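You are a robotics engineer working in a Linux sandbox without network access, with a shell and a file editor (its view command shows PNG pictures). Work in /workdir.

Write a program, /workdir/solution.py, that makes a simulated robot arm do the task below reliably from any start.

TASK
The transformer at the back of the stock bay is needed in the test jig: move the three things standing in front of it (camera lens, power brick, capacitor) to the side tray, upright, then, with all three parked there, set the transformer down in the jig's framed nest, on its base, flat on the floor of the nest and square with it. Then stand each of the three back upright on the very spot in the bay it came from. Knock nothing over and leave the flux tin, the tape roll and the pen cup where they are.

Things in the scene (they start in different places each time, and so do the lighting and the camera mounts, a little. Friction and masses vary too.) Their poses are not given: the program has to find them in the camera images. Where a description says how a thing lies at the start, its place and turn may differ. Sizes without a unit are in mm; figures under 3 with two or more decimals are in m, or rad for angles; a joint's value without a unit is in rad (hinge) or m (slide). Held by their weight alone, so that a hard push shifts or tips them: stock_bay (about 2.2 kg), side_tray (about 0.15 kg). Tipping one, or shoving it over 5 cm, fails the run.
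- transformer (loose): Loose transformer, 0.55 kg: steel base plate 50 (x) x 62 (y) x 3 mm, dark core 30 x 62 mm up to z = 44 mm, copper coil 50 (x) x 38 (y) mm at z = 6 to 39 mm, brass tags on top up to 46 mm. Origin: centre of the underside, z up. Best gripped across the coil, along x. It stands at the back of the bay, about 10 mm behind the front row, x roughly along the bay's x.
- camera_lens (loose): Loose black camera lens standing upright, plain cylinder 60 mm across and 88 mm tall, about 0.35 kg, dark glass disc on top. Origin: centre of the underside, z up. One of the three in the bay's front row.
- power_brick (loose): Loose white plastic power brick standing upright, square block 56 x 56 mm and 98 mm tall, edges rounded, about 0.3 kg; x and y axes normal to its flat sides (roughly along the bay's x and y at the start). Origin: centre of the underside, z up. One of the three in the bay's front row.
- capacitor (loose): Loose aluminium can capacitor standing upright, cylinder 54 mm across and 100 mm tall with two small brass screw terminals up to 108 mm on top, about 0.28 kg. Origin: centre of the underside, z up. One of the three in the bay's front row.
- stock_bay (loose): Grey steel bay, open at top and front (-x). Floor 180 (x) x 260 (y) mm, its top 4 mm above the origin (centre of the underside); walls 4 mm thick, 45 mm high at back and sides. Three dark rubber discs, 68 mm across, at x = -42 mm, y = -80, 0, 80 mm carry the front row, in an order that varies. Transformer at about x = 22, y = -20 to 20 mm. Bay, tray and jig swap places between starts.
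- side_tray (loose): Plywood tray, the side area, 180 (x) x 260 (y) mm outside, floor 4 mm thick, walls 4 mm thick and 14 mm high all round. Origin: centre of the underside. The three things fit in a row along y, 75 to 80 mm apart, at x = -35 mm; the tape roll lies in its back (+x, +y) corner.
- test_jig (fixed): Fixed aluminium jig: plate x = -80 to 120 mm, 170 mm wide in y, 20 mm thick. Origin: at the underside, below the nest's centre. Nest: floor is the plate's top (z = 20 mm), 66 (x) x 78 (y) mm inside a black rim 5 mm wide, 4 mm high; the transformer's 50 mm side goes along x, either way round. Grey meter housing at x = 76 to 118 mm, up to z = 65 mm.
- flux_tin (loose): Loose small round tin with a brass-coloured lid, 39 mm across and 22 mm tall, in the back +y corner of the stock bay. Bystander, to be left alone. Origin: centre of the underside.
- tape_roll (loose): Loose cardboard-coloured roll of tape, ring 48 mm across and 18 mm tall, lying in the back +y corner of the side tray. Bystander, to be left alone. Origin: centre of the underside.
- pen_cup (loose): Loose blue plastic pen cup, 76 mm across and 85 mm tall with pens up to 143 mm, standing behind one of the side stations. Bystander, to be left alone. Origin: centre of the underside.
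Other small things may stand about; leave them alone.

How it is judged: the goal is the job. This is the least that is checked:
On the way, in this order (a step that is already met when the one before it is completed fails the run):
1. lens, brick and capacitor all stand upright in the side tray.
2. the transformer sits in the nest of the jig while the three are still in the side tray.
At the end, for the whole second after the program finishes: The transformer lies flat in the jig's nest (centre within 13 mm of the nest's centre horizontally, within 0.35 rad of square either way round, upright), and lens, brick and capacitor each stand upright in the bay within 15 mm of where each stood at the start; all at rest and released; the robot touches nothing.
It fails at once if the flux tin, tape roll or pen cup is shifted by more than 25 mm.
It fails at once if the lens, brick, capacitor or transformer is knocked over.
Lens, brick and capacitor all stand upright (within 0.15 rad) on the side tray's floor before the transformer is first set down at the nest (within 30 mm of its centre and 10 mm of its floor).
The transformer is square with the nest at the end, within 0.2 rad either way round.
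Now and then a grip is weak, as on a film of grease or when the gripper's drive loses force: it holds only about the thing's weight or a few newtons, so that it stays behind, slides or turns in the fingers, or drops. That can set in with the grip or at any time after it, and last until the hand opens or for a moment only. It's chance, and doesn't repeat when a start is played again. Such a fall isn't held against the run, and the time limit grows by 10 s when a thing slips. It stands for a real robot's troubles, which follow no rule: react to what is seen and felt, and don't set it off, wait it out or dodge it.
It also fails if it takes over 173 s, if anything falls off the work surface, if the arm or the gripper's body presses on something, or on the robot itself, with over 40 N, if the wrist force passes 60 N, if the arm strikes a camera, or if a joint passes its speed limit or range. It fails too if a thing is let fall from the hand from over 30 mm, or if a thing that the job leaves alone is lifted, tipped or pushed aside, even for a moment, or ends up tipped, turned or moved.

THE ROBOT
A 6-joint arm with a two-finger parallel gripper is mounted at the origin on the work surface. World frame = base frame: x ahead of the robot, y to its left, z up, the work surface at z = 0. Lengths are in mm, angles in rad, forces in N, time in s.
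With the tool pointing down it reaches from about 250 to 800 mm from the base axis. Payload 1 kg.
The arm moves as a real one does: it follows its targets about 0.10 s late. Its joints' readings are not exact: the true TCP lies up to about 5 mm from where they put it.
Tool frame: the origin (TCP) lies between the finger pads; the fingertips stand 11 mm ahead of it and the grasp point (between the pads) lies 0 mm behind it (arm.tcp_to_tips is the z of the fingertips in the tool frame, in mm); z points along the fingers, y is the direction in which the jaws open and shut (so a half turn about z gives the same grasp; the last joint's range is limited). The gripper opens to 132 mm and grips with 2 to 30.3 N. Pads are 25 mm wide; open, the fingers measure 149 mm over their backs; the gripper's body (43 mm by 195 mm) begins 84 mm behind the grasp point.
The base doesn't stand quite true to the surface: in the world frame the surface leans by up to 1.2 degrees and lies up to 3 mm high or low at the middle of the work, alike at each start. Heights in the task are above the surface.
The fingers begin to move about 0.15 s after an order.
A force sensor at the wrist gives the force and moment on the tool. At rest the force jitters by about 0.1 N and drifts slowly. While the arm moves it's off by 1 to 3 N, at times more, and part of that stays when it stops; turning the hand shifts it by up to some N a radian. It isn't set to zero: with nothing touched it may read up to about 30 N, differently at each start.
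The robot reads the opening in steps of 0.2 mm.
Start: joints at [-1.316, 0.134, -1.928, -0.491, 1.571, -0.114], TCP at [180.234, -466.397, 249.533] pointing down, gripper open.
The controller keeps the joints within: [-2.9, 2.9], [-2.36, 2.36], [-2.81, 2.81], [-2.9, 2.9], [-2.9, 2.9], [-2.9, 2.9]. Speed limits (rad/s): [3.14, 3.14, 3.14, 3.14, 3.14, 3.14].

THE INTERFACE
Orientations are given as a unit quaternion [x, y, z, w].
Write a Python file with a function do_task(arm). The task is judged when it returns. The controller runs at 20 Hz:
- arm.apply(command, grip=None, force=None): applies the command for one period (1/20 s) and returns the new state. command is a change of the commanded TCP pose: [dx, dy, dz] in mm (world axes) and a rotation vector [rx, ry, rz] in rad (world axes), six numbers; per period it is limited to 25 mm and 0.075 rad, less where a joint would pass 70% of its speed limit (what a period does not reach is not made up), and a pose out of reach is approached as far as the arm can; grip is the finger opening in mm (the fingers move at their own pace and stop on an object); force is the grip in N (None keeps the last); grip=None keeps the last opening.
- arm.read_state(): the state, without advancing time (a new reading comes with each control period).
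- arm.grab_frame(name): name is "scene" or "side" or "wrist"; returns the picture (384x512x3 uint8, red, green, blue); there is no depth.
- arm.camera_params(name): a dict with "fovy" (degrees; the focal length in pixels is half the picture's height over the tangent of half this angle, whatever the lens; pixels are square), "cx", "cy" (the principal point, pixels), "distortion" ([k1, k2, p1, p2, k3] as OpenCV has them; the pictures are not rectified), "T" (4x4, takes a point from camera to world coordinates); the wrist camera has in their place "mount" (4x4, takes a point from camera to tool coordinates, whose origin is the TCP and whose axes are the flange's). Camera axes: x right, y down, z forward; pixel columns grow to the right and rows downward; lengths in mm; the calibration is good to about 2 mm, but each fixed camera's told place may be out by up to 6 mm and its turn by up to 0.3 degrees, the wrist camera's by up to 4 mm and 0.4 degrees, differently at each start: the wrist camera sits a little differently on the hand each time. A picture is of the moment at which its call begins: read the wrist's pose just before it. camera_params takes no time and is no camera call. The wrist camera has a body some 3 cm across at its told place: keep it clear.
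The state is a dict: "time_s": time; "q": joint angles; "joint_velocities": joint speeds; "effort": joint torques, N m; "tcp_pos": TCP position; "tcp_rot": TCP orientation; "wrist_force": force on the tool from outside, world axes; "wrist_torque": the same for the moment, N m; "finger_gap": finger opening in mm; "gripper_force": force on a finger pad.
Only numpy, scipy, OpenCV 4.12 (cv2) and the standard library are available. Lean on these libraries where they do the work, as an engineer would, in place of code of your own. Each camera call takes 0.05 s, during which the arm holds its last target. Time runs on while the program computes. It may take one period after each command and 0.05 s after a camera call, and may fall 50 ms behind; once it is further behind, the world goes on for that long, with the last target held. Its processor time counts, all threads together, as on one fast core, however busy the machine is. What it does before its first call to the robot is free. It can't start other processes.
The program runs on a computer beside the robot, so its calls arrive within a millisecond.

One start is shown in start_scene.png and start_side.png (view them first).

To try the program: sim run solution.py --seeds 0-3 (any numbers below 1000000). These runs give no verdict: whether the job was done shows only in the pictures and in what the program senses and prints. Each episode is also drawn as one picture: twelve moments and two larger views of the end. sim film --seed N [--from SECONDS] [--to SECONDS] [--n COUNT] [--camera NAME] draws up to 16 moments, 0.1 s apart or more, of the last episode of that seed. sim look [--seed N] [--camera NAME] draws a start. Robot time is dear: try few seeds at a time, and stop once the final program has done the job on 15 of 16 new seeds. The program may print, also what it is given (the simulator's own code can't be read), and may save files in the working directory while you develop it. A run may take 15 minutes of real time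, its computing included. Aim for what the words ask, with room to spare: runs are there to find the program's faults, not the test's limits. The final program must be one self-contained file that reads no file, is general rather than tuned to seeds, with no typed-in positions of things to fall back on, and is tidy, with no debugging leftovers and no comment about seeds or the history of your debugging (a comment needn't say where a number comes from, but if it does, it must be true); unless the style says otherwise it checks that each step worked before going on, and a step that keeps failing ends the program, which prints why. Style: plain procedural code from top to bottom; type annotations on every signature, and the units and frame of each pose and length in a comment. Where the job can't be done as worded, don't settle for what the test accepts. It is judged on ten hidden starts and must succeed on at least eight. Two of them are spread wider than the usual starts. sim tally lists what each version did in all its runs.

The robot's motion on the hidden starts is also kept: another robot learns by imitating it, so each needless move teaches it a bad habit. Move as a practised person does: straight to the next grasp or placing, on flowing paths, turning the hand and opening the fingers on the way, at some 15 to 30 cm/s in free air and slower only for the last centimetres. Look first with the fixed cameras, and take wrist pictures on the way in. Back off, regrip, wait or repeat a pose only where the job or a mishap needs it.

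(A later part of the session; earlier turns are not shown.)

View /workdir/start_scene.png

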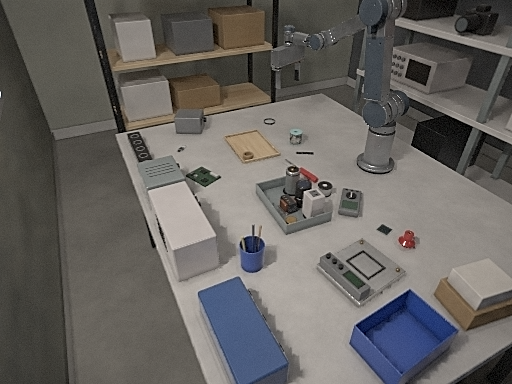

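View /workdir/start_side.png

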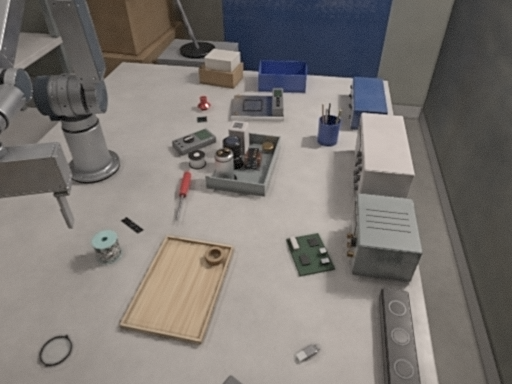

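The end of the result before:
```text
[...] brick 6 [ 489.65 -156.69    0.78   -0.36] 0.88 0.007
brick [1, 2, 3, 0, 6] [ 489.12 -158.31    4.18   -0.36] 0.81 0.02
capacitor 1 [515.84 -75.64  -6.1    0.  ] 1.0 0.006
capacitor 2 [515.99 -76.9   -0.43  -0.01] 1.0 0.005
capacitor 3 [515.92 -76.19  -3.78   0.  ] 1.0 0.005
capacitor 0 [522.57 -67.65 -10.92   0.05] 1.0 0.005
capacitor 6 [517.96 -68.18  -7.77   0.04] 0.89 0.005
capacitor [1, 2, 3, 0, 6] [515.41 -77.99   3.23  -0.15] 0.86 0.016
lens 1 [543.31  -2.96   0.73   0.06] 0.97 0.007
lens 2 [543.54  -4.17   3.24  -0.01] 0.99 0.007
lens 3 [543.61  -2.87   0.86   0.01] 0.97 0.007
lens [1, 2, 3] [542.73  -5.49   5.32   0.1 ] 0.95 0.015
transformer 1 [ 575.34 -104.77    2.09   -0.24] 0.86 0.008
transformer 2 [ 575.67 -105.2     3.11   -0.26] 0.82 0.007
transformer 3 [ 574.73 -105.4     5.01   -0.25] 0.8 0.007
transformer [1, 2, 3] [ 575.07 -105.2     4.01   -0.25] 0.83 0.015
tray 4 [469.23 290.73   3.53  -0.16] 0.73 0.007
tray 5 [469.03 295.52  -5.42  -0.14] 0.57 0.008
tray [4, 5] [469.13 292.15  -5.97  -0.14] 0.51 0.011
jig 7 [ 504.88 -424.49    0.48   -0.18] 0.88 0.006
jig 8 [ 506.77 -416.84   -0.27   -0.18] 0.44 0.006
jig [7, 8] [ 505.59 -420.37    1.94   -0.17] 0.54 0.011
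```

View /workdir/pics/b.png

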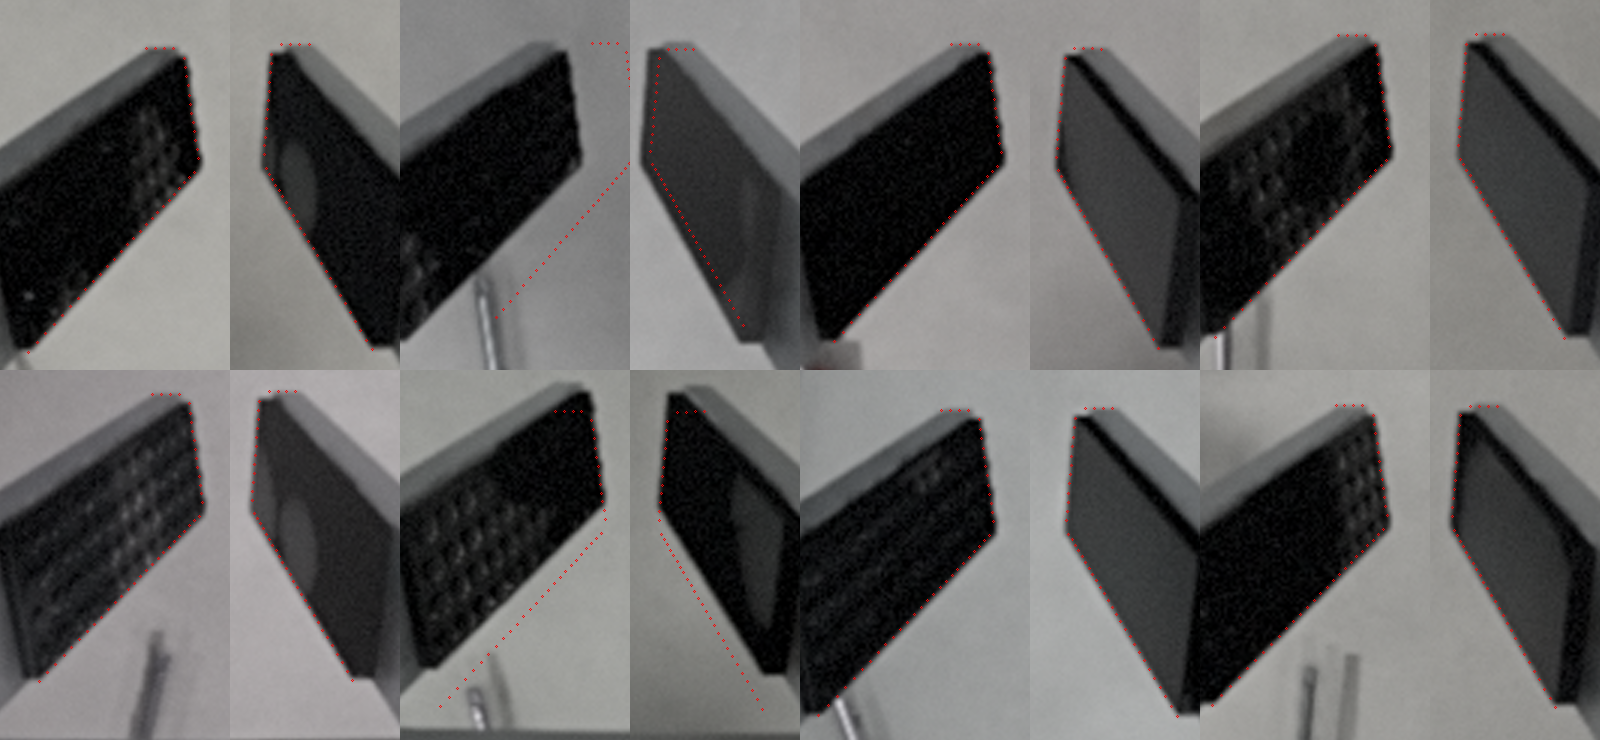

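```bash
cd /workdir; cat > solution.py <<'E'
"""Park the bay's front row in the tray, put the transformer in the jig, and restore the row.

Lengths are in mm, angles in rad, forces in N and times in s.
Frames: "base" is the robot's world frame. "Table" is the base frame leant so that the work
surface is z = 0. "Tool" is the TCP frame. "Own" is a thing's frame, origin in its underside.
A "pose" is [x, y, z, yaw] of a thing's own frame, in the table frame unless said otherwise.
A "hand" is [x, y, z, yaw, tilt] of the TCP in the table frame: yaw is the heading of the line on
which the jaws shut, and tilt the turn about that line away from pointing straight down.
"""
from dataclasses import dataclass
from itertools import product
from typing import Any, NamedTuple

import cv2
import numpy as np
from scipy.ndimage import convolve1d
from scipy.optimize import least_squares
from scipy.spatial.transform import Rotation

Array = np.ndarray
Segment = tuple[tuple[float, float, float], tuple[float, float, float]]  # two ends, mm

# The cell.
LEAN = Rotation.from_rotvec([-0.017, 0.004, 0.0])  # table axes in the base frame, as calibrated
TABLE_ORIGIN = np.array([0.0, 0.0, -1.0])  # mm, base frame, as calibrated
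WORK_CENTRE = np.array([540.0, 0.0, 0.0])  # mm, table frame: middle of the area searched
WORK_REACH = (240.0, 600.0)  # mm, half the size of that area in x and y
PERIOD = 0.05  # s
WRIST_RANGE = 2.8  # rad, how far the last joint is asked to turn at most

# The things, mm in their own frames.
ROW = ("lens", "brick", "capacitor")
WIDTH = {"lens": 60.0, "brick": 56.0, "capacitor": 54.0, "transformer": 50.0}  # between the jaws
HEIGHT = {"lens": 88.0, "brick": 98.0, "capacitor": 108.0, "transformer": 46.0}
GRIP_Z = {"lens": 61.0, "brick": 62.0, "capacitor": 62.0, "transformer": 25.0}  # of the TCP
ROUND = ("lens", "capacitor")

# Motion.
FAST, VERTICAL, NEAR, CREEP = 280.0, 190.0, 80.0, 20.0  # mm/s
TURN_RATE = 1.0  # rad/s
TRAVEL_Z = 175.0  # mm, table frame: height of the TCP between stations
GRIP_FORCE = 30.0  # N
TOUCH_FORCE = 4.0  # N


class TaskError(Exception):
    """A step failed for good."""


class Edges(NamedTuple):
    """Points on a thing's edges. Seen from above, the darker side is left of the tangent."""
    points: Array  # (n, 3) mm, own frame
    tangents: Array  # (n, 3) unit vectors, own frame
    channel: str  # the channel of a View in which they show
    signed: bool  # False if either side may be the darker
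    side: int  # 1: seen only from the brighter side; -1: only from the darker; 0: from both


class View(NamedTuple):
    """A picture and where it was taken from."""
    channels: dict[str, Array]  # logarithmic "grey", "red" and "warm" (red over blue)
    clear: Array  # 1 where a pixel may be used, 0 where the hand hides the scene
    camera: dict[str, Any]  # from camera_params
    frame: Array  # 4x4, camera to table frame, mm


@dataclass
class Robot:
    """The arm and what was last asked of it."""
    arm: Any
    mount: Array  # 4x4, wrist camera to tool frame, mm
    hand: Array  # commanded hand
    rotation: Rotation  # commanded tool axes in the table frame
    opening: float  # commanded finger opening, mm


# ---------------------------------------------------------------------------------- geometry

def turn(yaw: float) -> Array:
    """Matrix of a turn by yaw (rad) about z."""
    c, s = np.cos(yaw), np.sin(yaw)
    return np.array([[c, -s, 0.0], [s, c, 0.0], [0.0, 0.0, 1.0]])


def to_table(pose: Array, points: Array) -> Array:
    """Points (mm) from the own frame of a thing at pose into the table frame."""
    return points @ turn(pose[3]).T + pose[:3]


def spot_on(station: Array, x: float, y: float, z: float) -> Array:
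    """Pose of the spot x, y, z (mm, the station's own frame), square with the station's pose."""
    return np.r_[to_table(station, np.array([x, y, z])), station[3]]


def nearest_turn(yaw: float, wanted: float, period: float) -> float:
    """The angle nearest to wanted that equals yaw up to whole periods (all rad)."""
    return yaw + period * round((wanted - yaw) / period)


def tool_rotation(hand: Array) -> Rotation:
    """Tool axes of a hand, in the table frame."""
    return Rotation.from_euler("ZXY", [hand[3] - np.pi / 2, np.pi, hand[4]])


def table_frame(rotation: Array, position: Array) -> Array:
    """4x4 frame in the table frame, from axes (3x3) and a position (mm) in the base frame."""
    frame = np.eye(4)
    frame[:3] = LEAN.as_matrix().T @ np.c_[rotation, position - TABLE_ORIGIN]
    return frame


def tool_frame(state: dict[str, Any]) -> Array:
    """4x4, tool to table frame (mm), as the joints read."""
    return table_frame(Rotation.from_quat(state["tcp_rot"]).as_matrix(), state["tcp_pos"])


# ------------------------------------------------------------------------------- edge models

def rectangle(x0: float, x1: float, half_y: float, z: float) -> list[Segment]:
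    """The -y, +x, +y and -x sides of a dark level rectangle (mm, own frame)."""
    corners = [(x0, -half_y, z), (x1, -half_y, z), (x1, half_y, z), (x0, half_y, z)]
    return list(zip(corners, corners[1:] + corners[:1]))


def bright(segments: list[Segment]) -> list[Segment]:
    """The same outline with the brighter side inside."""
    return [(end, start) for start, end in segments]


def lines(segments: list[Segment], spacing: float, channel: str = "grey", signed: bool = True,
          side: int = 0) -> Edges:
    """Edge points about spacing (mm) apart along segments (mm, own frame)."""
    points, tangents = [], []
    for start, end in np.array(segments, float):
        length = np.linalg.norm(end - start)
        count = max(2, round(length / spacing))
        points.extend(np.linspace(start, end, count + 2)[1:-1])
        tangents.extend([(end - start) / length] * count)
    return Edges(np.array(points), np.array(tangents), channel, signed, side)


def circle(radius: float, z: float, signed: bool) -> Edges:
    """Edge points on a level circle about the z axis (mm, own frame)."""
    angle = np.linspace(0, 2 * np.pi, 36, endpoint=False)
    c, s, zero = np.cos(angle), np.sin(angle), np.zeros_like(angle)
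    return Edges(np.c_[radius * c, radius * s, zero + z], np.c_[-s, c, zero], "grey", signed, 0)


def finger_model(gap: float) -> list[Edges]:
    """Outline of the fingertips as the wrist camera sees it at an opening gap (mm, tool frame)."""
    y = gap / 2
    corners = [(12.5, y + 8, 8), (12.5, y, 8), (-10.5, y, 8), (-11.5, y, -43)]
    mirrored = [(cx, -cy, cz) for cx, cy, cz in reversed(corners)]
    return [lines([*zip(corners, corners[1:]), *zip(mirrored, mirrored[1:])], 2)]


MODELS = {
    # Silhouette: the top of the far walls and the foot of the near ones.
    "bay": [lines(rectangle(-90, 90, 130, 45)[:3], 10, "red", side=-1),
            lines(rectangle(-90, 90, 130, 0), 10, "red", side=1)],
    "tray": [lines(bright(rectangle(-90, 90, 130, 14)), 10, "warm", side=1),
             lines(bright(rectangle(-90, 90, 130, 0)), 10, "warm", side=-1)],
    # Both sides of the nest's rim, and the three free sides of the plate.
    "jig": [lines(rectangle(-38, 38, 44, 23) + bright(rectangle(-33, 33, 39, 23)), 5),
            lines(rectangle(-80, 70, 85, 20)[::2] + rectangle(-80, 70, 85, 20)[3:], 12,
                  signed=False)],
    # The grey panel and the outline of the top.
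    "brick": [lines(rectangle(-15.3, 15.3, 17.3, 98), 3),
              lines(bright(rectangle(-27.2, 27.2, 27.2, 96)), 9)],
    # The dark disc in the lid.
    "capacitor": [circle(21.8, 100, True)],
    # The ring around the glass, and the barrel.
    "lens": [circle(23.6, 88, False), circle(28.5, 88, False)],
    # The top of the core, its sides against the copper, and the ends of the coil.
    "transformer": [lines(rectangle(-15, 15, 31, 44), 4, signed=False),
                    lines(rectangle(-15, 15, 19, 44)[1::2], 4, "warm"),
                    lines(bright(rectangle(15, 25, 19, 39)[::2] + rectangle(-25, -15, 19, 39)[::2]),
                          3, "warm")],
}


# ------------------------------------------------------------------------------------ vision

def make_view(image: Array, camera: dict[str, Any], frame: Array) -> View:
    """Prepare an RGB picture taken from frame (4x4, camera to table frame, mm)."""
    red, green, blue = cv2.split(cv2.log(cv2.GaussianBlur(image + np.float32(25), (0, 0), 0.7)))
    clear = np.zeros_like(red)
    clear[3:-3, 3:-3] = 1
    channels = {"grey": (red + green + blue) / 3, "red": red, "warm": 2 * (red - blue)}
    return View(channels, clear, camera, frame)


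def project(view: View, points: Array) -> Array:
    """Pixels (column, row) of points (mm, table frame)."""
    local = (points - view.frame[:3, 3]) @ view.frame[:3, :3]
    xy = local[..., :2] / np.maximum(local[..., 2:], 1.0)
    radius2 = np.minimum(xy[..., :1] ** 2 + xy[..., 1:] ** 2, 2.0)
    camera = view.camera
    focal = len(view.clear) / 2 / np.tan(np.radians(camera["fovy"]) / 2)
    return xy * (1 + camera["distortion"][0] * radius2) * focal + [camera["cx"], camera["cy"]]


def sample(image: Array, pixels: Array) -> Array:
    """Values of an image at a grid of pixels, 0 outside it."""
    return cv2.remap(image, pixels.astype(np.float32), None, cv2.INTER_LINEAR)


def hide(view: View, frame: Array, *boxes: tuple[tuple[float, float], ...]) -> View:
    """The view without what boxes cover; a box is its x, y and z range (mm) in frame (4x4)."""
    clear = view.clear.copy()
    for box in boxes:
        corners = np.array(list(product(*box))) @ frame[:3, :3].T + frame[:3, 3]
        cv2.fillConvexPoly(clear, cv2.convexHull(project(view, corners).astype(np.int32)), 0)
    return view._replace(clear=clear)


def fixed_views(arm: Any) -> list[View]:
    """A picture from each fixed camera."""
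    views = []
    for name in ("scene", "side"):
        camera = arm.camera_params(name)
        frame = table_frame(camera["T"][:3, :3], camera["T"][:3, 3])
        views.append(make_view(arm.grab_frame(name), camera, frame))
    return views


def wrist_view(robot: Robot) -> tuple[View, Array]:
    """A wrist picture with the gripper masked out, and its tool frame (4x4, to table, mm)."""
    state = robot.arm.read_state()
    image = robot.arm.grab_frame("wrist")
    tool, y = tool_frame(state), state["finger_gap"] / 2
    view = make_view(image, robot.arm.camera_params("wrist"), tool @ robot.mount)
    fingers = [((-14, 14), (side * y, side * (y + 11)), (-84, 11)) for side in (-1, 1)]
    return hide(view, tool, *fingers, ((-22, 24), (-98, 98), (-100, -84))), tool


def match_scores(view: View, model: list[Edges], centre: Array, cells: Array, step: float,
                 yaws: Array) -> Array:
    """How well the picture's edges follow the model's (up to 1), indexed [yaw, x, y].

    The places tried lie step (mm) apart, up to cells steps from centre (mm, table frame).
    """
    scores = np.zeros((len(yaws), *(2 * cells + 1)), np.float32)
    for edges in model:
        rim = int(np.linalg.norm(edges.points[:, :2], axis=1).max() / step) + 2
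        x, y = np.meshgrid(*[np.arange(-n, n + 1) * step for n in cells + rim], indexing="ij")
        plane = np.dstack([x, y, np.full(x.shape, edges.points[0, 2])]) + centre
        pixels = project(view, plane)
        flat = sample(view.channels[edges.channel], pixels)
        # Directions are complex numbers; squaring one forgets which side is the brighter.
        slope = (cv2.Sobel(flat, -1, 0, 1) + 1j * cv2.Sobel(flat, -1, 1, 0)) / 8
        power = 1 if edges.signed else 2
        field = (slope / np.hypot(np.abs(slope), 0.04)) ** power
        sight = view.frame[:3, 3] - plane
        field *= edges.side * (slope.real * sight[..., 0] + slope.imag * sight[..., 1]) >= 0
        field *= cv2.erode(sample(view.clear, pixels), None)
        field = np.dstack([field.real, field.imag]).astype(np.float32)
        for score, yaw in zip(scores, yaws):
            at = np.round((edges.points @ turn(yaw).T)[:, :2] / step).astype(int) + rim
            normal = (edges.tangents @ [-1j, 1, 0] * np.exp(1j * yaw)) ** power
            template = np.zeros((2 * rim + 1, 2 * rim + 1, 2), np.float32)
            np.add.at(template, tuple(at.T), np.c_[normal.real, normal.imag])
            score += cv2.matchTemplate(field, template, cv2.TM_CCORR)
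    return scores / sum(len(edges.points) / (2 if edges.side else 1) for edges in model)


def search(views: list[View], model: list[Edges], centre: Array, reach: tuple[float, float],
           step: float, yaws: Array) -> tuple[Array, float]:
    """Best pose within reach (mm in x, y) of centre (mm, table frame), and its score."""
    cells = np.round(np.array(reach) / step).astype(int)
    volumes = [match_scores(view, model, centre, cells, step, yaws) for view in views]
    if len(views) > 1:  # cameras disagree by a step or so
        volumes = [[cv2.dilate(layer, None) for layer in volume] for volume in volumes]
    scores = np.mean(volumes, axis=0)
    yaw, *cell = np.unravel_index(scores.argmax(), scores.shape)
    return np.r_[centre[:2] + (cell - cells) * step, centre[2], yaws[yaw]], float(scores.max())


def find_edges(view: View, model: list[Edges], pose: Array, reach: float) -> tuple[Array, int]:
    """Picture edges within reach (pixels) of the model at pose, and how many points are in view.

    A row is: model point (mm, own frame), pixel found, the edge's normal in the picture.
    """
    rows, in_view = [], 0
    offsets = np.arange(-reach - 1, reach + 1.01, 0.5)
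    eye = (view.frame[:3, 3] - pose[:3]) @ turn(pose[3])  # mm, own frame
    for edges in model:
        at = project(view, to_table(pose, edges.points))
        along = project(view, to_table(pose, edges.points + edges.tangents)) - at
        normal = np.c_[-along[:, 1], along[:, 0]] / np.linalg.norm(along, axis=1, keepdims=True)
        across = at[:, None] + offsets[:, None] * normal[:, None]
        profile = sample(view.channels[edges.channel], across)
        rise = profile[:, 2:] - profile[:, :-2]
        rise = rise if edges.signed else np.abs(rise)
        left, mid, right = rise[:, :-2], rise[:, 1:-1], rise[:, 2:]
        peak = (mid >= left) & (mid > right) & (mid > 0.02)
        merit = peak * np.abs(mid) * np.exp(-(offsets[2:-2] / reach) ** 2)
        best = np.arange(len(at)), merit.argmax(axis=1)
        fraction = (right - left)[best] / np.maximum((2 * mid - left - right)[best], 1e-6) / 4
        found = at + (offsets[2:-2][best[1]] + fraction)[:, None] * normal
        visible = sample(view.clear, across).min(axis=1) > 0.99
        visible &= edges.side * np.cross(eye - edges.points, edges.tangents)[:, 2] >= 0
        in_view += visible.sum()
        rows.append(np.c_[edges.points, found, normal][visible & peak[best]])
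    return np.vstack(rows), in_view


def misfit(pose: Array, views: list[View], matches: tuple[Array, ...], guess: Array,
           z_trust: float) -> Array:
    """Distances (pixels) of the model at pose from its matches, then a weak pull to guess."""
    gaps = [((project(view, to_table(pose, rows[:, :3])) - rows[:, 3:5]) * rows[:, 5:]).sum(axis=1)
            for view, rows in zip(views, matches)]
    return np.concatenate(gaps + [(pose - guess) * [0.05, 0.05, z_trust, 2.0]])


def refine(views: list[View], model: list[Edges], guess: Array,
           z_trust: float) -> tuple[Array, float]:
    """Fit a pose from a close guess; also gives the share of the edges in view that agree.

    z_trust (pixels per mm) is how firmly the height is held to that of the guess.
    """
    pose = guess
    for reach in (4.0, 2.5, 1.5):
        matches, in_view = zip(*[find_edges(view, model, pose, reach) for view in views])
        fit = least_squares(misfit, pose, args=(views, matches, guess, z_trust), loss="soft_l1",
                            f_scale=0.5, x_scale=[1, 1, 1, 0.02], max_nfev=6)
        pose = fit.x
    return pose, float((np.abs(fit.fun[:-4]) < 1).sum() / max(sum(in_view), 20))


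def locate(view: View, name: str, guess: Array, reach: float) -> tuple[Array, float]:
    """Pose of a thing within reach (mm) of the pose guess in a wrist picture, and its score."""
    spread = [0.0] if name in ROUND else np.arange(-3, 4) * 0.1
    pose, score = search([view], MODELS[name], guess[:3], (reach, reach), 1.2, guess[3] + np.array(spread))
    pose, agreement = refine([view], MODELS[name], pose, 0.1)
    if name in ROUND:
        pose[3] = guess[3]
    return pose, score * agreement


def update_station(view: View, name: str, guess: Array) -> Array:
    """A station's pose improved by a wrist picture; guess if too little of it shows."""
    pose, _ = search([view], MODELS[name], guess[:3], (14, 14), 2.0, guess[3:])
    pose, agreement = refine([view], MODELS[name], pose, 0.5)
    return pose if agreement > 0.45 and abs(pose[3] - guess[3]) < 0.1 else guess


def find_stations(views: list[View]) -> dict[str, Array]:
    """Poses of bay, tray and jig from the fixed cameras."""
    poses = {}
    for name in ("bay", "tray", "jig"):
        pose, score = search(views, MODELS[name], WORK_CENTRE, WORK_REACH, 4.0,
                             np.arange(-0.9, 0.91, 0.1))
        if score < 0.35:
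            raise TaskError(f"the fixed cameras do not show the {name}")
        poses[name], _ = refine(views, MODELS[name], pose, 0.05)
        poses[name][2] = 0.0
    return poses


def calibrate_mount(arm: Any) -> Array:
    """The wrist camera's mount (4x4, camera to tool frame, mm), corrected on the fingertips."""
    camera = arm.camera_params("wrist")
    mount = np.array(camera["mount"])
    model = finger_model(arm.read_state()["finger_gap"])
    view = make_view(arm.grab_frame("wrist"), camera, mount)
    starts = [np.array([x, y, 0.0, 0.0]) for x, y in product((-2.5, 0, 2.5), (-2, 0, 2))]  # mm, tool frame
    shift, agreement = max((refine([view], model, start, 0.05) for start in starts),
                           key=lambda fit: fit[1])
    if agreement > 0.7:
        mount[:3, 3] -= shift[:3]
    return mount


# ------------------------------------------------------------------------------------ motion

def command(robot: Robot, hand: Array) -> dict[str, Any]:
    """Ask for a hand for one period; returns the new state."""
    rotation = tool_rotation(hand)
    change = [hand[:3] - robot.hand[:3], (rotation * robot.rotation.inv()).as_rotvec()]
    robot.hand, robot.rotation = hand.copy(), rotation
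    return robot.arm.apply(LEAN.apply(change).ravel(), robot.opening, GRIP_FORCE)


def at_height(hand: Array, z: float) -> Array:
    """The same hand at height z (mm, table frame)."""
    return np.r_[hand[:2], z, hand[3:]]


def plan(start: Array, legs: list[tuple[Array, float]]) -> Array:
    """One hand per period through legs (hand, mm/s), with rounded corners and soft ends."""
    path = [start] * 5
    for goal, speed in legs:
        change = goal - path[-1]
        time = max(np.linalg.norm(change[:3]) / speed, np.linalg.norm(change[3:]) / TURN_RATE)
        path.extend(np.linspace(path[-1], goal, int(np.ceil(time / PERIOD)) + 1)[1:])
    window = np.hanning(11)
    return convolve1d(np.array(path + path[-1:] * 4), window / window.sum(), 0, mode="nearest")[1:]


def arrival(path: Array) -> int:
    """Index at which a path has all but come over its end."""
    return int(np.argmax(np.linalg.norm(path[:, :2] - path[-1, :2], axis=1) < 10.0)) + 1


def bend(path: Array, goal: Array) -> Array:
    """The path eased over, in its first periods, to end at the hand goal."""
    share = np.minimum(np.arange(1, len(path) + 1) / min(8, len(path)), 1.0)
    return path + np.outer(share * share * (3 - 2 * share), goal - path[-1])


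def set_fingers(robot: Robot, opening: float) -> float:
    """Move the fingers toward opening (mm) until they stop; returns their gap (mm)."""
    robot.opening = opening
    gaps = [robot.arm.read_state()["finger_gap"]]
    while len(gaps) < 7 or (abs(gaps[-1] - gaps[-3]) > 0.5 and abs(gaps[-1] - opening) > 3 and len(gaps) < 40):
        gaps.append(command(robot, robot.hand)["finger_gap"])
    return gaps[-1]


def holds(state: dict[str, Any], name: str) -> bool:
    """Whether the shut fingers still have the thing between them."""
    return state["finger_gap"] > WIDTH[name] - 8.0


def follow(robot: Robot, path: Array, load: str | None = None) -> bool:
    """Follow a path; if the load is lost, brake and return False."""
    for hand in path:
        velocity = hand - robot.hand
        state = command(robot, hand)
        if load and not holds(state, load):
            for share in (0.7, 0.4, 0.2):
                command(robot, robot.hand + share * velocity)
            return False
    return True


def lower(robot: Robot, path: Array, threshold: float) -> bool:
    """Follow a path down; stop and return True once the wrist is pushed up by threshold (N)."""
    forces = [robot.arm.read_state()["wrist_force"][2]]
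    for hand in path:
        state = command(robot, hand)
        forces.append(state["wrist_force"][2])
        if len(forces) > 6 and forces[-1] - np.median(forces[-20:-2]) > threshold:
            command(robot, at_height(hand, tool_frame(state)[2, 3]))
            return True
    return False


# -------------------------------------------------------------------------------------- job

def grip_hand(name: str, pose: Array) -> Array:
    """The hand that holds a thing standing at pose, across its x axis."""
    return np.r_[pose[:2], pose[2] + GRIP_Z[name], pose[3], 0.0]


def pick(robot: Robot, names: list[str], guess: Array) -> tuple[str, Array]:
    """Grip whichever of names stands near the pose guess; returns its name and pose."""
    goal = grip_hand(names[0], guess)
    path = plan(robot.hand, [(at_height(robot.hand, max(robot.hand[2], TRAVEL_Z - 15)), VERTICAL),
                             (at_height(goal, TRAVEL_Z), FAST),
                             (at_height(goal, goal[2] + 20), VERTICAL), (goal, NEAR)])
    look = arrival(path)
    follow(robot, path[:look // 2])
    robot.opening = WIDTH[names[0]] + 28
    follow(robot, path[look // 2:look])
    view, _ = wrist_view(robot)
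    found = {name: locate(view, name, guess, 30) for name in names}
    name = max(names, key=lambda n: found[n][1])
    pose, score = found[name]
    if score < 0.2:
        raise TaskError(f"no {name}")
    lower(robot, bend(path[look:], grip_hand(name, pose)), 10.0)
    set_fingers(robot, 0.0)
    return name, pose


def place(robot: Robot, name: str, stations: dict, station: str | None, spot: Any) -> Array:
    goal = grip_hand(name, spot_on(stations[station], *spot) if station else spot)
    view, tool = wrist_view(robot)
    locate(view, name, robot.hand[:4] - [0, 0, GRIP_Z[name], 0], 8)
    path = plan(robot.hand, [(at_height(robot.hand, robot.hand[2] + 10), NEAR),
                             (at_height(robot.hand, TRAVEL_Z), VERTICAL),
                             (at_height(goal, TRAVEL_Z), FAST),
                             (at_height(goal, goal[2] + 25), VERTICAL), (at_height(goal, goal[2] + 7), NEAR),
                             (at_height(goal, goal[2] - 15), CREEP)])
    look = arrival(path)
    if not follow(robot, path[:look], name):
        set_fingers(robot, 110); wrist_view(robot); fixed_views(robot.arm)
        raise TaskError("lost")
    view, tool = wrist_view(robot)
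    locate(view, name, np.r_[tool[:3, 3], robot.hand[3]] - [0, 0, GRIP_Z[name], 0], 8)
    if station:
        view = hide(view, tool, ((-33, 33), (-WIDTH[name] / 2 - 1, WIDTH[name] / 2 + 1), (GRIP_Z[name] - HEIGHT[name], GRIP_Z[name])))
        stations[station] = update_station(view, station, stations[station])
        goal = grip_hand(name, spot_on(stations[station], *spot))
    path = bend(path[look:], at_height(goal, goal[2] - 15))
    near = int(np.argmax(path[:, 2] < goal[2] + 8))
    lower(robot, path[:near], 10) or lower(robot, path[near:], TOUCH_FORCE)
    set_fingers(robot, WIDTH[name] + 28)
    view, tool = wrist_view(robot)
    return locate(view, name, robot.hand[:4] - [0, 0, GRIP_Z[name], 0], 12)[0]


def run_job(arm: Any) -> None:
    tool = tool_frame(arm.read_state())
    hand = np.r_[tool[:3, 3], np.arctan2(-tool[1, 1], -tool[0, 1]), 0.0]
    stations = find_stations(fixed_views(arm))
    robot = Robot(arm, calibrate_mount(arm), hand, Rotation.from_matrix(tool[:3, :3]), 132.0)
    toward = np.sign(stations["tray"][1] - stations["bay"][1])
    homes, parked = {}, {}
    for side in (toward, 0, -toward):
        name, pose = pick(robot, [n for n in ROW if n not in homes], spot_on(stations["bay"], -42, 80 * side, 6))
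        homes[name] = pose
        parked[name] = place(robot, name, stations, "tray", (-35, 78 * side, 4))
    pick(robot, ["transformer"], spot_on(stations["bay"], 22, 0, 4))
    place(robot, "transformer", stations, "jig", (0, 0, 20))
    for name in reversed(homes):
        pick(robot, [name], parked[name])
        place(robot, name, stations, None, homes[name])
    follow(robot, plan(robot.hand, [(at_height(robot.hand, TRAVEL_Z), VERTICAL)]))
    wrist_view(robot)


def do_task(arm: Any) -> None:
    """Do the job, or print why it could not be done."""
    cv2.setNumThreads(1)
    try:
        run_job(arm)
    except TaskError as error:
        print(f"Stopped: {error}")
E
cat > harness.txt <<'E'

import pickle as _pk, time as _t, traceback as _tb
np.set_printoptions(precision=2,suppress=True,linewidth=170)
class _Rec:
    def __init__(s,a): s.a=a; s.log=[]; s.fr=[]; s.calls=[]; s.tcp_to_tips=a.tcp_to_tips
    def apply(s,c,grip=None,force=None):
        st=s.a.apply(c,grip,force); s.log.append((np.array(c),grip,st)); return st
    def read_state(s): return s.a.read_state()
    def camera_params(s,n): return s.a.camera_params(n)
    def grab_frame(s,n):
        st=s.a.read_state(); im=s.a.grab_frame(n); s.fr.append((n,st,im)); return im
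_do=do_task
def do_task(arm):
    r=_Rec(arm); G=globals()
    def wrap(n):
        f=G[n]
        def g(*a,**k):
            o=f(*a,**k); A=[x.copy() if isinstance(x,np.ndarray) else x for x in a if isinstance(x,(str,float,int)) or (isinstance(x,np.ndarray) and x.size<6)]
            st=arm.read_state()
            r.calls.append((st['time_s'],len(r.fr)-1,n,A,_pk.loads(_pk.dumps(o)),tool_frame(st)[:3,3])); return o
        G[n]=g
    for n in 'locate update_station find_stations calibrate_mount lower set_fingers hold_in_view relocate find_lying find_standing grip_yaw'.split():
        if n in G: wrap(n)
    try: _do(r)
    except Exception: _tb.print_exc(); print(_tb.format_exc())
    for n in ('scene','side','wrist'): r.grab_frame(n)
    _pk.dump(dict(log=r.log,fr=r.fr,calls=r.calls,cams={n:arm.camera_params(n) for n in('scene','side','wrist')}),open('d/r_SEED.pkl','wb'))
E
cat > go.sh <<'E'
#!/bin/bash
# usage: go.sh seeds...
for s in "$@"; do (cat solution.py; cat harness.txt; cat $EXTRA /dev/null) | sed "s/r_SEED/r_last/" > dev.py; sim run dev.py --seeds $s | grep -v '^1 run'; mv d/r_last.pkl d/r_$s.pkl; done
E
cat > show.py <<'E'
import pickle,sys,numpy as np
np.set_printoptions(precision=2,suppress=True,linewidth=250)
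def f(o):
    if isinstance(o,(tuple,list)): return ' '.join(map(f,o))
    if isinstance(o,dict): return ' '.join(k+f(v) for k,v in o.items())
    if isinstance(o,float): return '%.2f'%o
    if isinstance(o,np.ndarray) and o.ndim==2: return str(o[:3,3])
    return str(o)
d=pickle.load(open(f'd/r_{sys.argv[1]}.pkl','rb'))
a,b=map(float,sys.argv[2:4]) if len(sys.argv)>2 else (0,999)
for t,i,n,A,o,p in d['calls']:
    if a<=t<=b: print('%.1f'%t,'f%d'%i,n,f(A),'->',f(o),'| tcp',p.round(1))
if len(sys.argv)>4:
  for c,g,s in d['log']:
    if a<=s['time_s']<=b: print('%.2f'%s['time_s'],c[:3],s['tcp_pos'],s['wrist_force'],'%.1f %.1f'%(s['finger_gap'],s['gripper_force']))
E
chmod +x go.sh; time ./go.sh 2; python3 show.py 2
```

```text
seed 2: ran (59.12 s, 1.22 s of it while the program computed)
  peaks (forces smoothed over 0.04 s; joint_speed as a share of its limit): {'wrist_N': 16.97, 'joint_speed': 0.31}
seed 2 drawn, picture: /workdir/pics/film_18_2.png
1.2 f1 find_stations  -> bay[558.61 -90.3    0.    -0.32] tray[472.2  294.81   0.    -0.16] jig[ 507.99 -418.33    0.     -0.17] | tcp [ 179.1 -470.   242.4]
1.3 f2 calibrate_mount  -> [  70.69   15.91 -145.43] | tcp [ 179.1 -470.   242.4]
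3.7 f3 locate lens [544.1   -1.12   6.    -0.32] 30 -> [542.78  -6.6    5.13  -0.32] 0.39 | tcp [536.5  -9.6 171.8]
3.7 f3 locate brick [544.1   -1.12   6.    -0.32] 30 -> [574.8  -14.73   3.5   -0.33] 0.13 | tcp [536.5  -9.6 171.8]
3.8 f3 locate capacitor [544.1   -1.12   6.    -0.32] 30 -> [525.17 -31.73  17.58  -0.32] 0.28 | tcp [538.6  -6.  167.3]
4.7 f3 lower 10.00 -> False | tcp [543.4  -6.5  68.5]
5.1 f3 set_fingers 0.00 -> 59.36 | tcp [543.4  -7.2  67.7]
5.2 f4 locate lens [542.78  -6.6    5.13  -0.32] 8 -> [542.28  -8.55   6.95  -0.32] 0.31 | tcp [543.4  -7.2  67.7]
7.6 f5 locate lens [456.61 346.49 113.85  -0.16] 8 -> [455.79 345.12 113.99  -0.16] 0.41 | tcp [454.2 356.6 172.8]
7.6 f5 update_station tray [472.2  294.81   0.    -0.16] -> [472.95 300.7   -4.37  -0.16] | tcp [454.2 356.6 172.8]
8.3 f5 lower 10 -> False | tcp [452.9 381.7  76.7]
8.6 f5 lower 4.00 -> True | tcp [452.8 383.6  66.4]
9.0 f5 set_fingers 88.00 -> 86.32 | tcp [451.4 382.9  65.9]
9.0 f6 locate lens [451.23 383.39   5.4   -0.16] 12 -> [452.04 381.77   5.72  -0.16] 0.52 | tcp [451.4 382.9  66.3]
11.5 f7 locate brick [518.77 -77.     6.    -0.32] 30 -> [517.66 -82.58   9.61  -0.12] 0.12 | tcp [515.1 -55.7 174.6]
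11.5 f7 locate capacitor [518.77 -77.     6.    -0.32] 30 -> [515.24 -81.7    4.92  -0.32] 0.99 | tcp [515.1 -55.7 174.6]
12.4 f7 lower 10.00 -> False | tcp [516.  -81.5  69.2]
12.9 f7 set_fingers 0.00 -> 53.50 | tcp [515.9 -82.3  68.5]
12.9 f8 locate capacitor [515.24 -81.7    4.92  -0.32] 8 -> [515.47 -81.48   5.93  -0.32] 0.32 | tcp [515.9 -82.3  68.6]
15.3 f9 locate capacitor [443.5  275.29 112.59  -0.17] 8 -> [442.95 275.91 112.59  -0.17] 0.31 | tcp [441.2 285.2 172.4]
15.3 f9 update_station tray [472.95 300.7   -4.37  -0.16] -> [471.74 288.02  -4.15  -0.17] | tcp [441.2 285.2 172.4]
16.1 f9 lower 10 -> False | tcp [437.4 294.7  78. ]
16.4 f9 lower 4.00 -> True | tcp [438.5 294.5  67.1]
16.8 f9 set_fingers 82.00 -> 80.26 | tcp [437.2 293.8  66.8]
16.8 f10 locate capacitor [437.26 294.02   5.11  -0.17] 12 -> [437.74 294.45   5.75  -0.17] 0.58 | tcp [437.3 293.8  67.2]
19.2 f11 locate brick [ 493.45 -152.89    6.     -0.32] 30 -> [ 490.13 -160.77    3.11   -0.37] 0.70 | tcp [ 489.8 -135.2  174.3]
20.2 f11 lower 10.00 -> False | tcp [ 490.7 -161.3   67.3]
20.6 f11 set_fingers 0.00 -> 56.01 | tcp [ 490.7 -161.5   66.7]
20.7 f12 locate brick [ 490.13 -160.77    3.11   -0.37] 8 -> [ 490.45 -160.86    5.48   -0.36] 0.35 | tcp [ 490.7 -161.5   66.7]
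23.0 f13 locate brick [427.22 184.64 111.25  -0.18] 8 -> [426.92 185.06 112.79  -0.18] 0.34 | tcp [425.2 194.7 171. ]
23.0 f13 update_station tray [471.74 288.02  -4.15  -0.17] -> [472.68 290.39  -3.84  -0.17] | tcp [425.2 194.7 171. ]
23.8 f13 lower 10 -> False | tcp [426.5 216.9  77.9]
24.2 f13 lower 4.00 -> True | tcp [426.8 219.2  65.2]
24.6 f13 set_fingers 84.00 -> 82.35 | tcp [425.3 218.7  64.9]
24.6 f14 locate brick [425.11 219.36   3.16  -0.17] 12 -> [426.05 219.32   4.49  -0.17] 0.41 | tcp [425.3 218.7  65.3]
26.7 f15 locate transformer [579.48 -97.26   4.    -0.32] 30 -> [ 575.35 -107.72    2.62   -0.24] 0.68 | tcp [571.5 -77.6 174.8]
27.8 f15 lower 10.00 -> False | tcp [ 575.8 -107.9   29.6]
28.3 f15 set_fingers 0.00 -> 49.95 | tcp [ 575.9 -108.4   29.2]
28.3 f16 locate transformer [ 575.35 -107.72    2.62   -0.24] 8 -> [ 577.23 -105.17   -0.04   -0.26] 0.59 | tcp [ 575.9 -108.4   29.2]
30.7 f17 locate transformer [ 509.73 -401.1   148.02   -0.17] 8 -> [ 510.35 -399.06  145.46   -0.2 ] 0.51 | tcp [ 507.7 -408.8  169.3]
30.7 f17 update_station jig [ 507.99 -418.33    0.     -0.17] -> [ 505.27 -427.49   -0.77   -0.18] | tcp [ 507.7 -408.8  169.3]
31.5 f17 lower 10 -> False | tcp [ 505.9 -427.8   59.8]
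31.8 f17 lower 4.00 -> True | tcp [ 507.  -429.4   50.7]
32.2 f17 set_fingers 78.00 -> 76.29 | tcp [ 505.5 -428.    50.1]
32.2 f18 locate transformer [ 505.27 -427.49   25.75   -0.18] 12 -> [ 506.31 -427.09   20.19   -0.19] 0.46 | tcp [ 505.6 -428.    50.5]
35.5 f19 locate brick [426.05 219.32   4.49  -0.17] 30 -> [425.71 222.25   0.76  -0.18] 0.65 | tcp [427.1 205.3 170.9]
36.4 f19 lower 10.00 -> False | tcp [426.9 220.8  65.2]
36.8 f19 set_fingers 0.00 -> 56.01 | tcp [426.3 221.8  64.3]
36.9 f20 locate brick [425.71 222.25   0.76  -0.18] 8 -> [425.51 219.55   4.49  -0.17] 0.33 | tcp [426.3 221.8  64.3]
39.3 f21 locate brick [ 485.59 -138.78  108.96   -0.37] 8 -> [ 484.77 -140.88  110.43   -0.36] 0.35 | tcp [ 487.  -146.8  167.2]
39.9 f21 lower 10 -> False | tcp [ 491.1 -158.8   80.8]
40.5 f21 lower 4.00 -> True | tcp [ 491.6 -161.8   65.9]
40.8 f21 set_fingers 84.00 -> 82.35 | tcp [ 490.1 -161.1   65.2]
40.9 f22 locate brick [ 490.13 -160.77    3.89   -0.37] 12 -> [ 489.99 -163.61    5.81   -0.36] 0.51 | tcp [ 490.2 -161.2   65.6]
43.3 f23 locate capacitor [437.74 294.45   5.75  -0.17] 30 -> [437.55 297.11   2.49  -0.17] 0.99 | tcp [439.7 280.  171.1]
44.2 f23 lower 10.00 -> False | tcp [438.6 295.9  66.7]
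44.7 f23 set_fingers 0.00 -> 53.50 | tcp [438.1 296.8  66.2]
44.7 f24 locate capacitor [437.55 297.11   2.49  -0.17] 8 -> [437.16 294.66   5.8   -0.17] 0.35 | tcp [438.1 296.8  66.2]
47.1 f25 locate capacitor [509.55 -60.99 109.75  -0.32] 8 -> [508.43 -63.25 111.71  -0.32] 0.34 | tcp [511.3 -69.  168.2]
47.8 f25 lower 10 -> False | tcp [516.2 -80.2  82.9]
48.3 f25 lower 4.00 -> True | tcp [516.7 -82.6  67.6]
48.7 f25 set_fingers 82.00 -> 80.26 | tcp [515.2 -82.1  66.9]
48.7 f26 locate capacitor [515.24 -81.7    5.63  -0.32] 12 -> [515.18 -84.35   7.21  -0.32] 0.63 | tcp [515.2 -82.2  67.2]
51.2 f27 locate lens [452.04 381.77   5.72  -0.16] 30 -> [451.62 383.4    5.46  -0.16] 0.71 | tcp [456.  360.5 175.2]
52.1 f27 lower 10.00 -> False | tcp [452.4 382.5  68.4]
52.6 f27 set_fingers 0.00 -> 59.36 | tcp [452.1 383.1  68.1]
52.6 f28 locate lens [451.62 383.4    5.46  -0.16] 8 -> [451.42 382.09   5.48  -0.16] 0.41 | tcp [452.1 383.1  68.1]
55.1 f29 locate lens [536.25  12.33 111.85  -0.32] 8 -> [535.39  11.31 110.21  -0.32] 0.30 | tcp [538.3   4.4 169.2]
55.7 f29 lower 10 -> False | tcp [543.6  -5.7  82.5]
56.2 f29 lower 4.00 -> True | tcp [544.1  -7.1  69.4]
56.5 f29 set_fingers 88.00 -> 86.32 | tcp [542.8  -7.   68.7]
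56.6 f30 locate lens [542.78  -6.6    8.35  -0.32] 12 -> [543.25  -7.65   6.24  -0.32] 0.41 | tcp [542.9  -7.   69. ]

real	0m59.775s
user	0m0.035s
sys	0m0.027s
```

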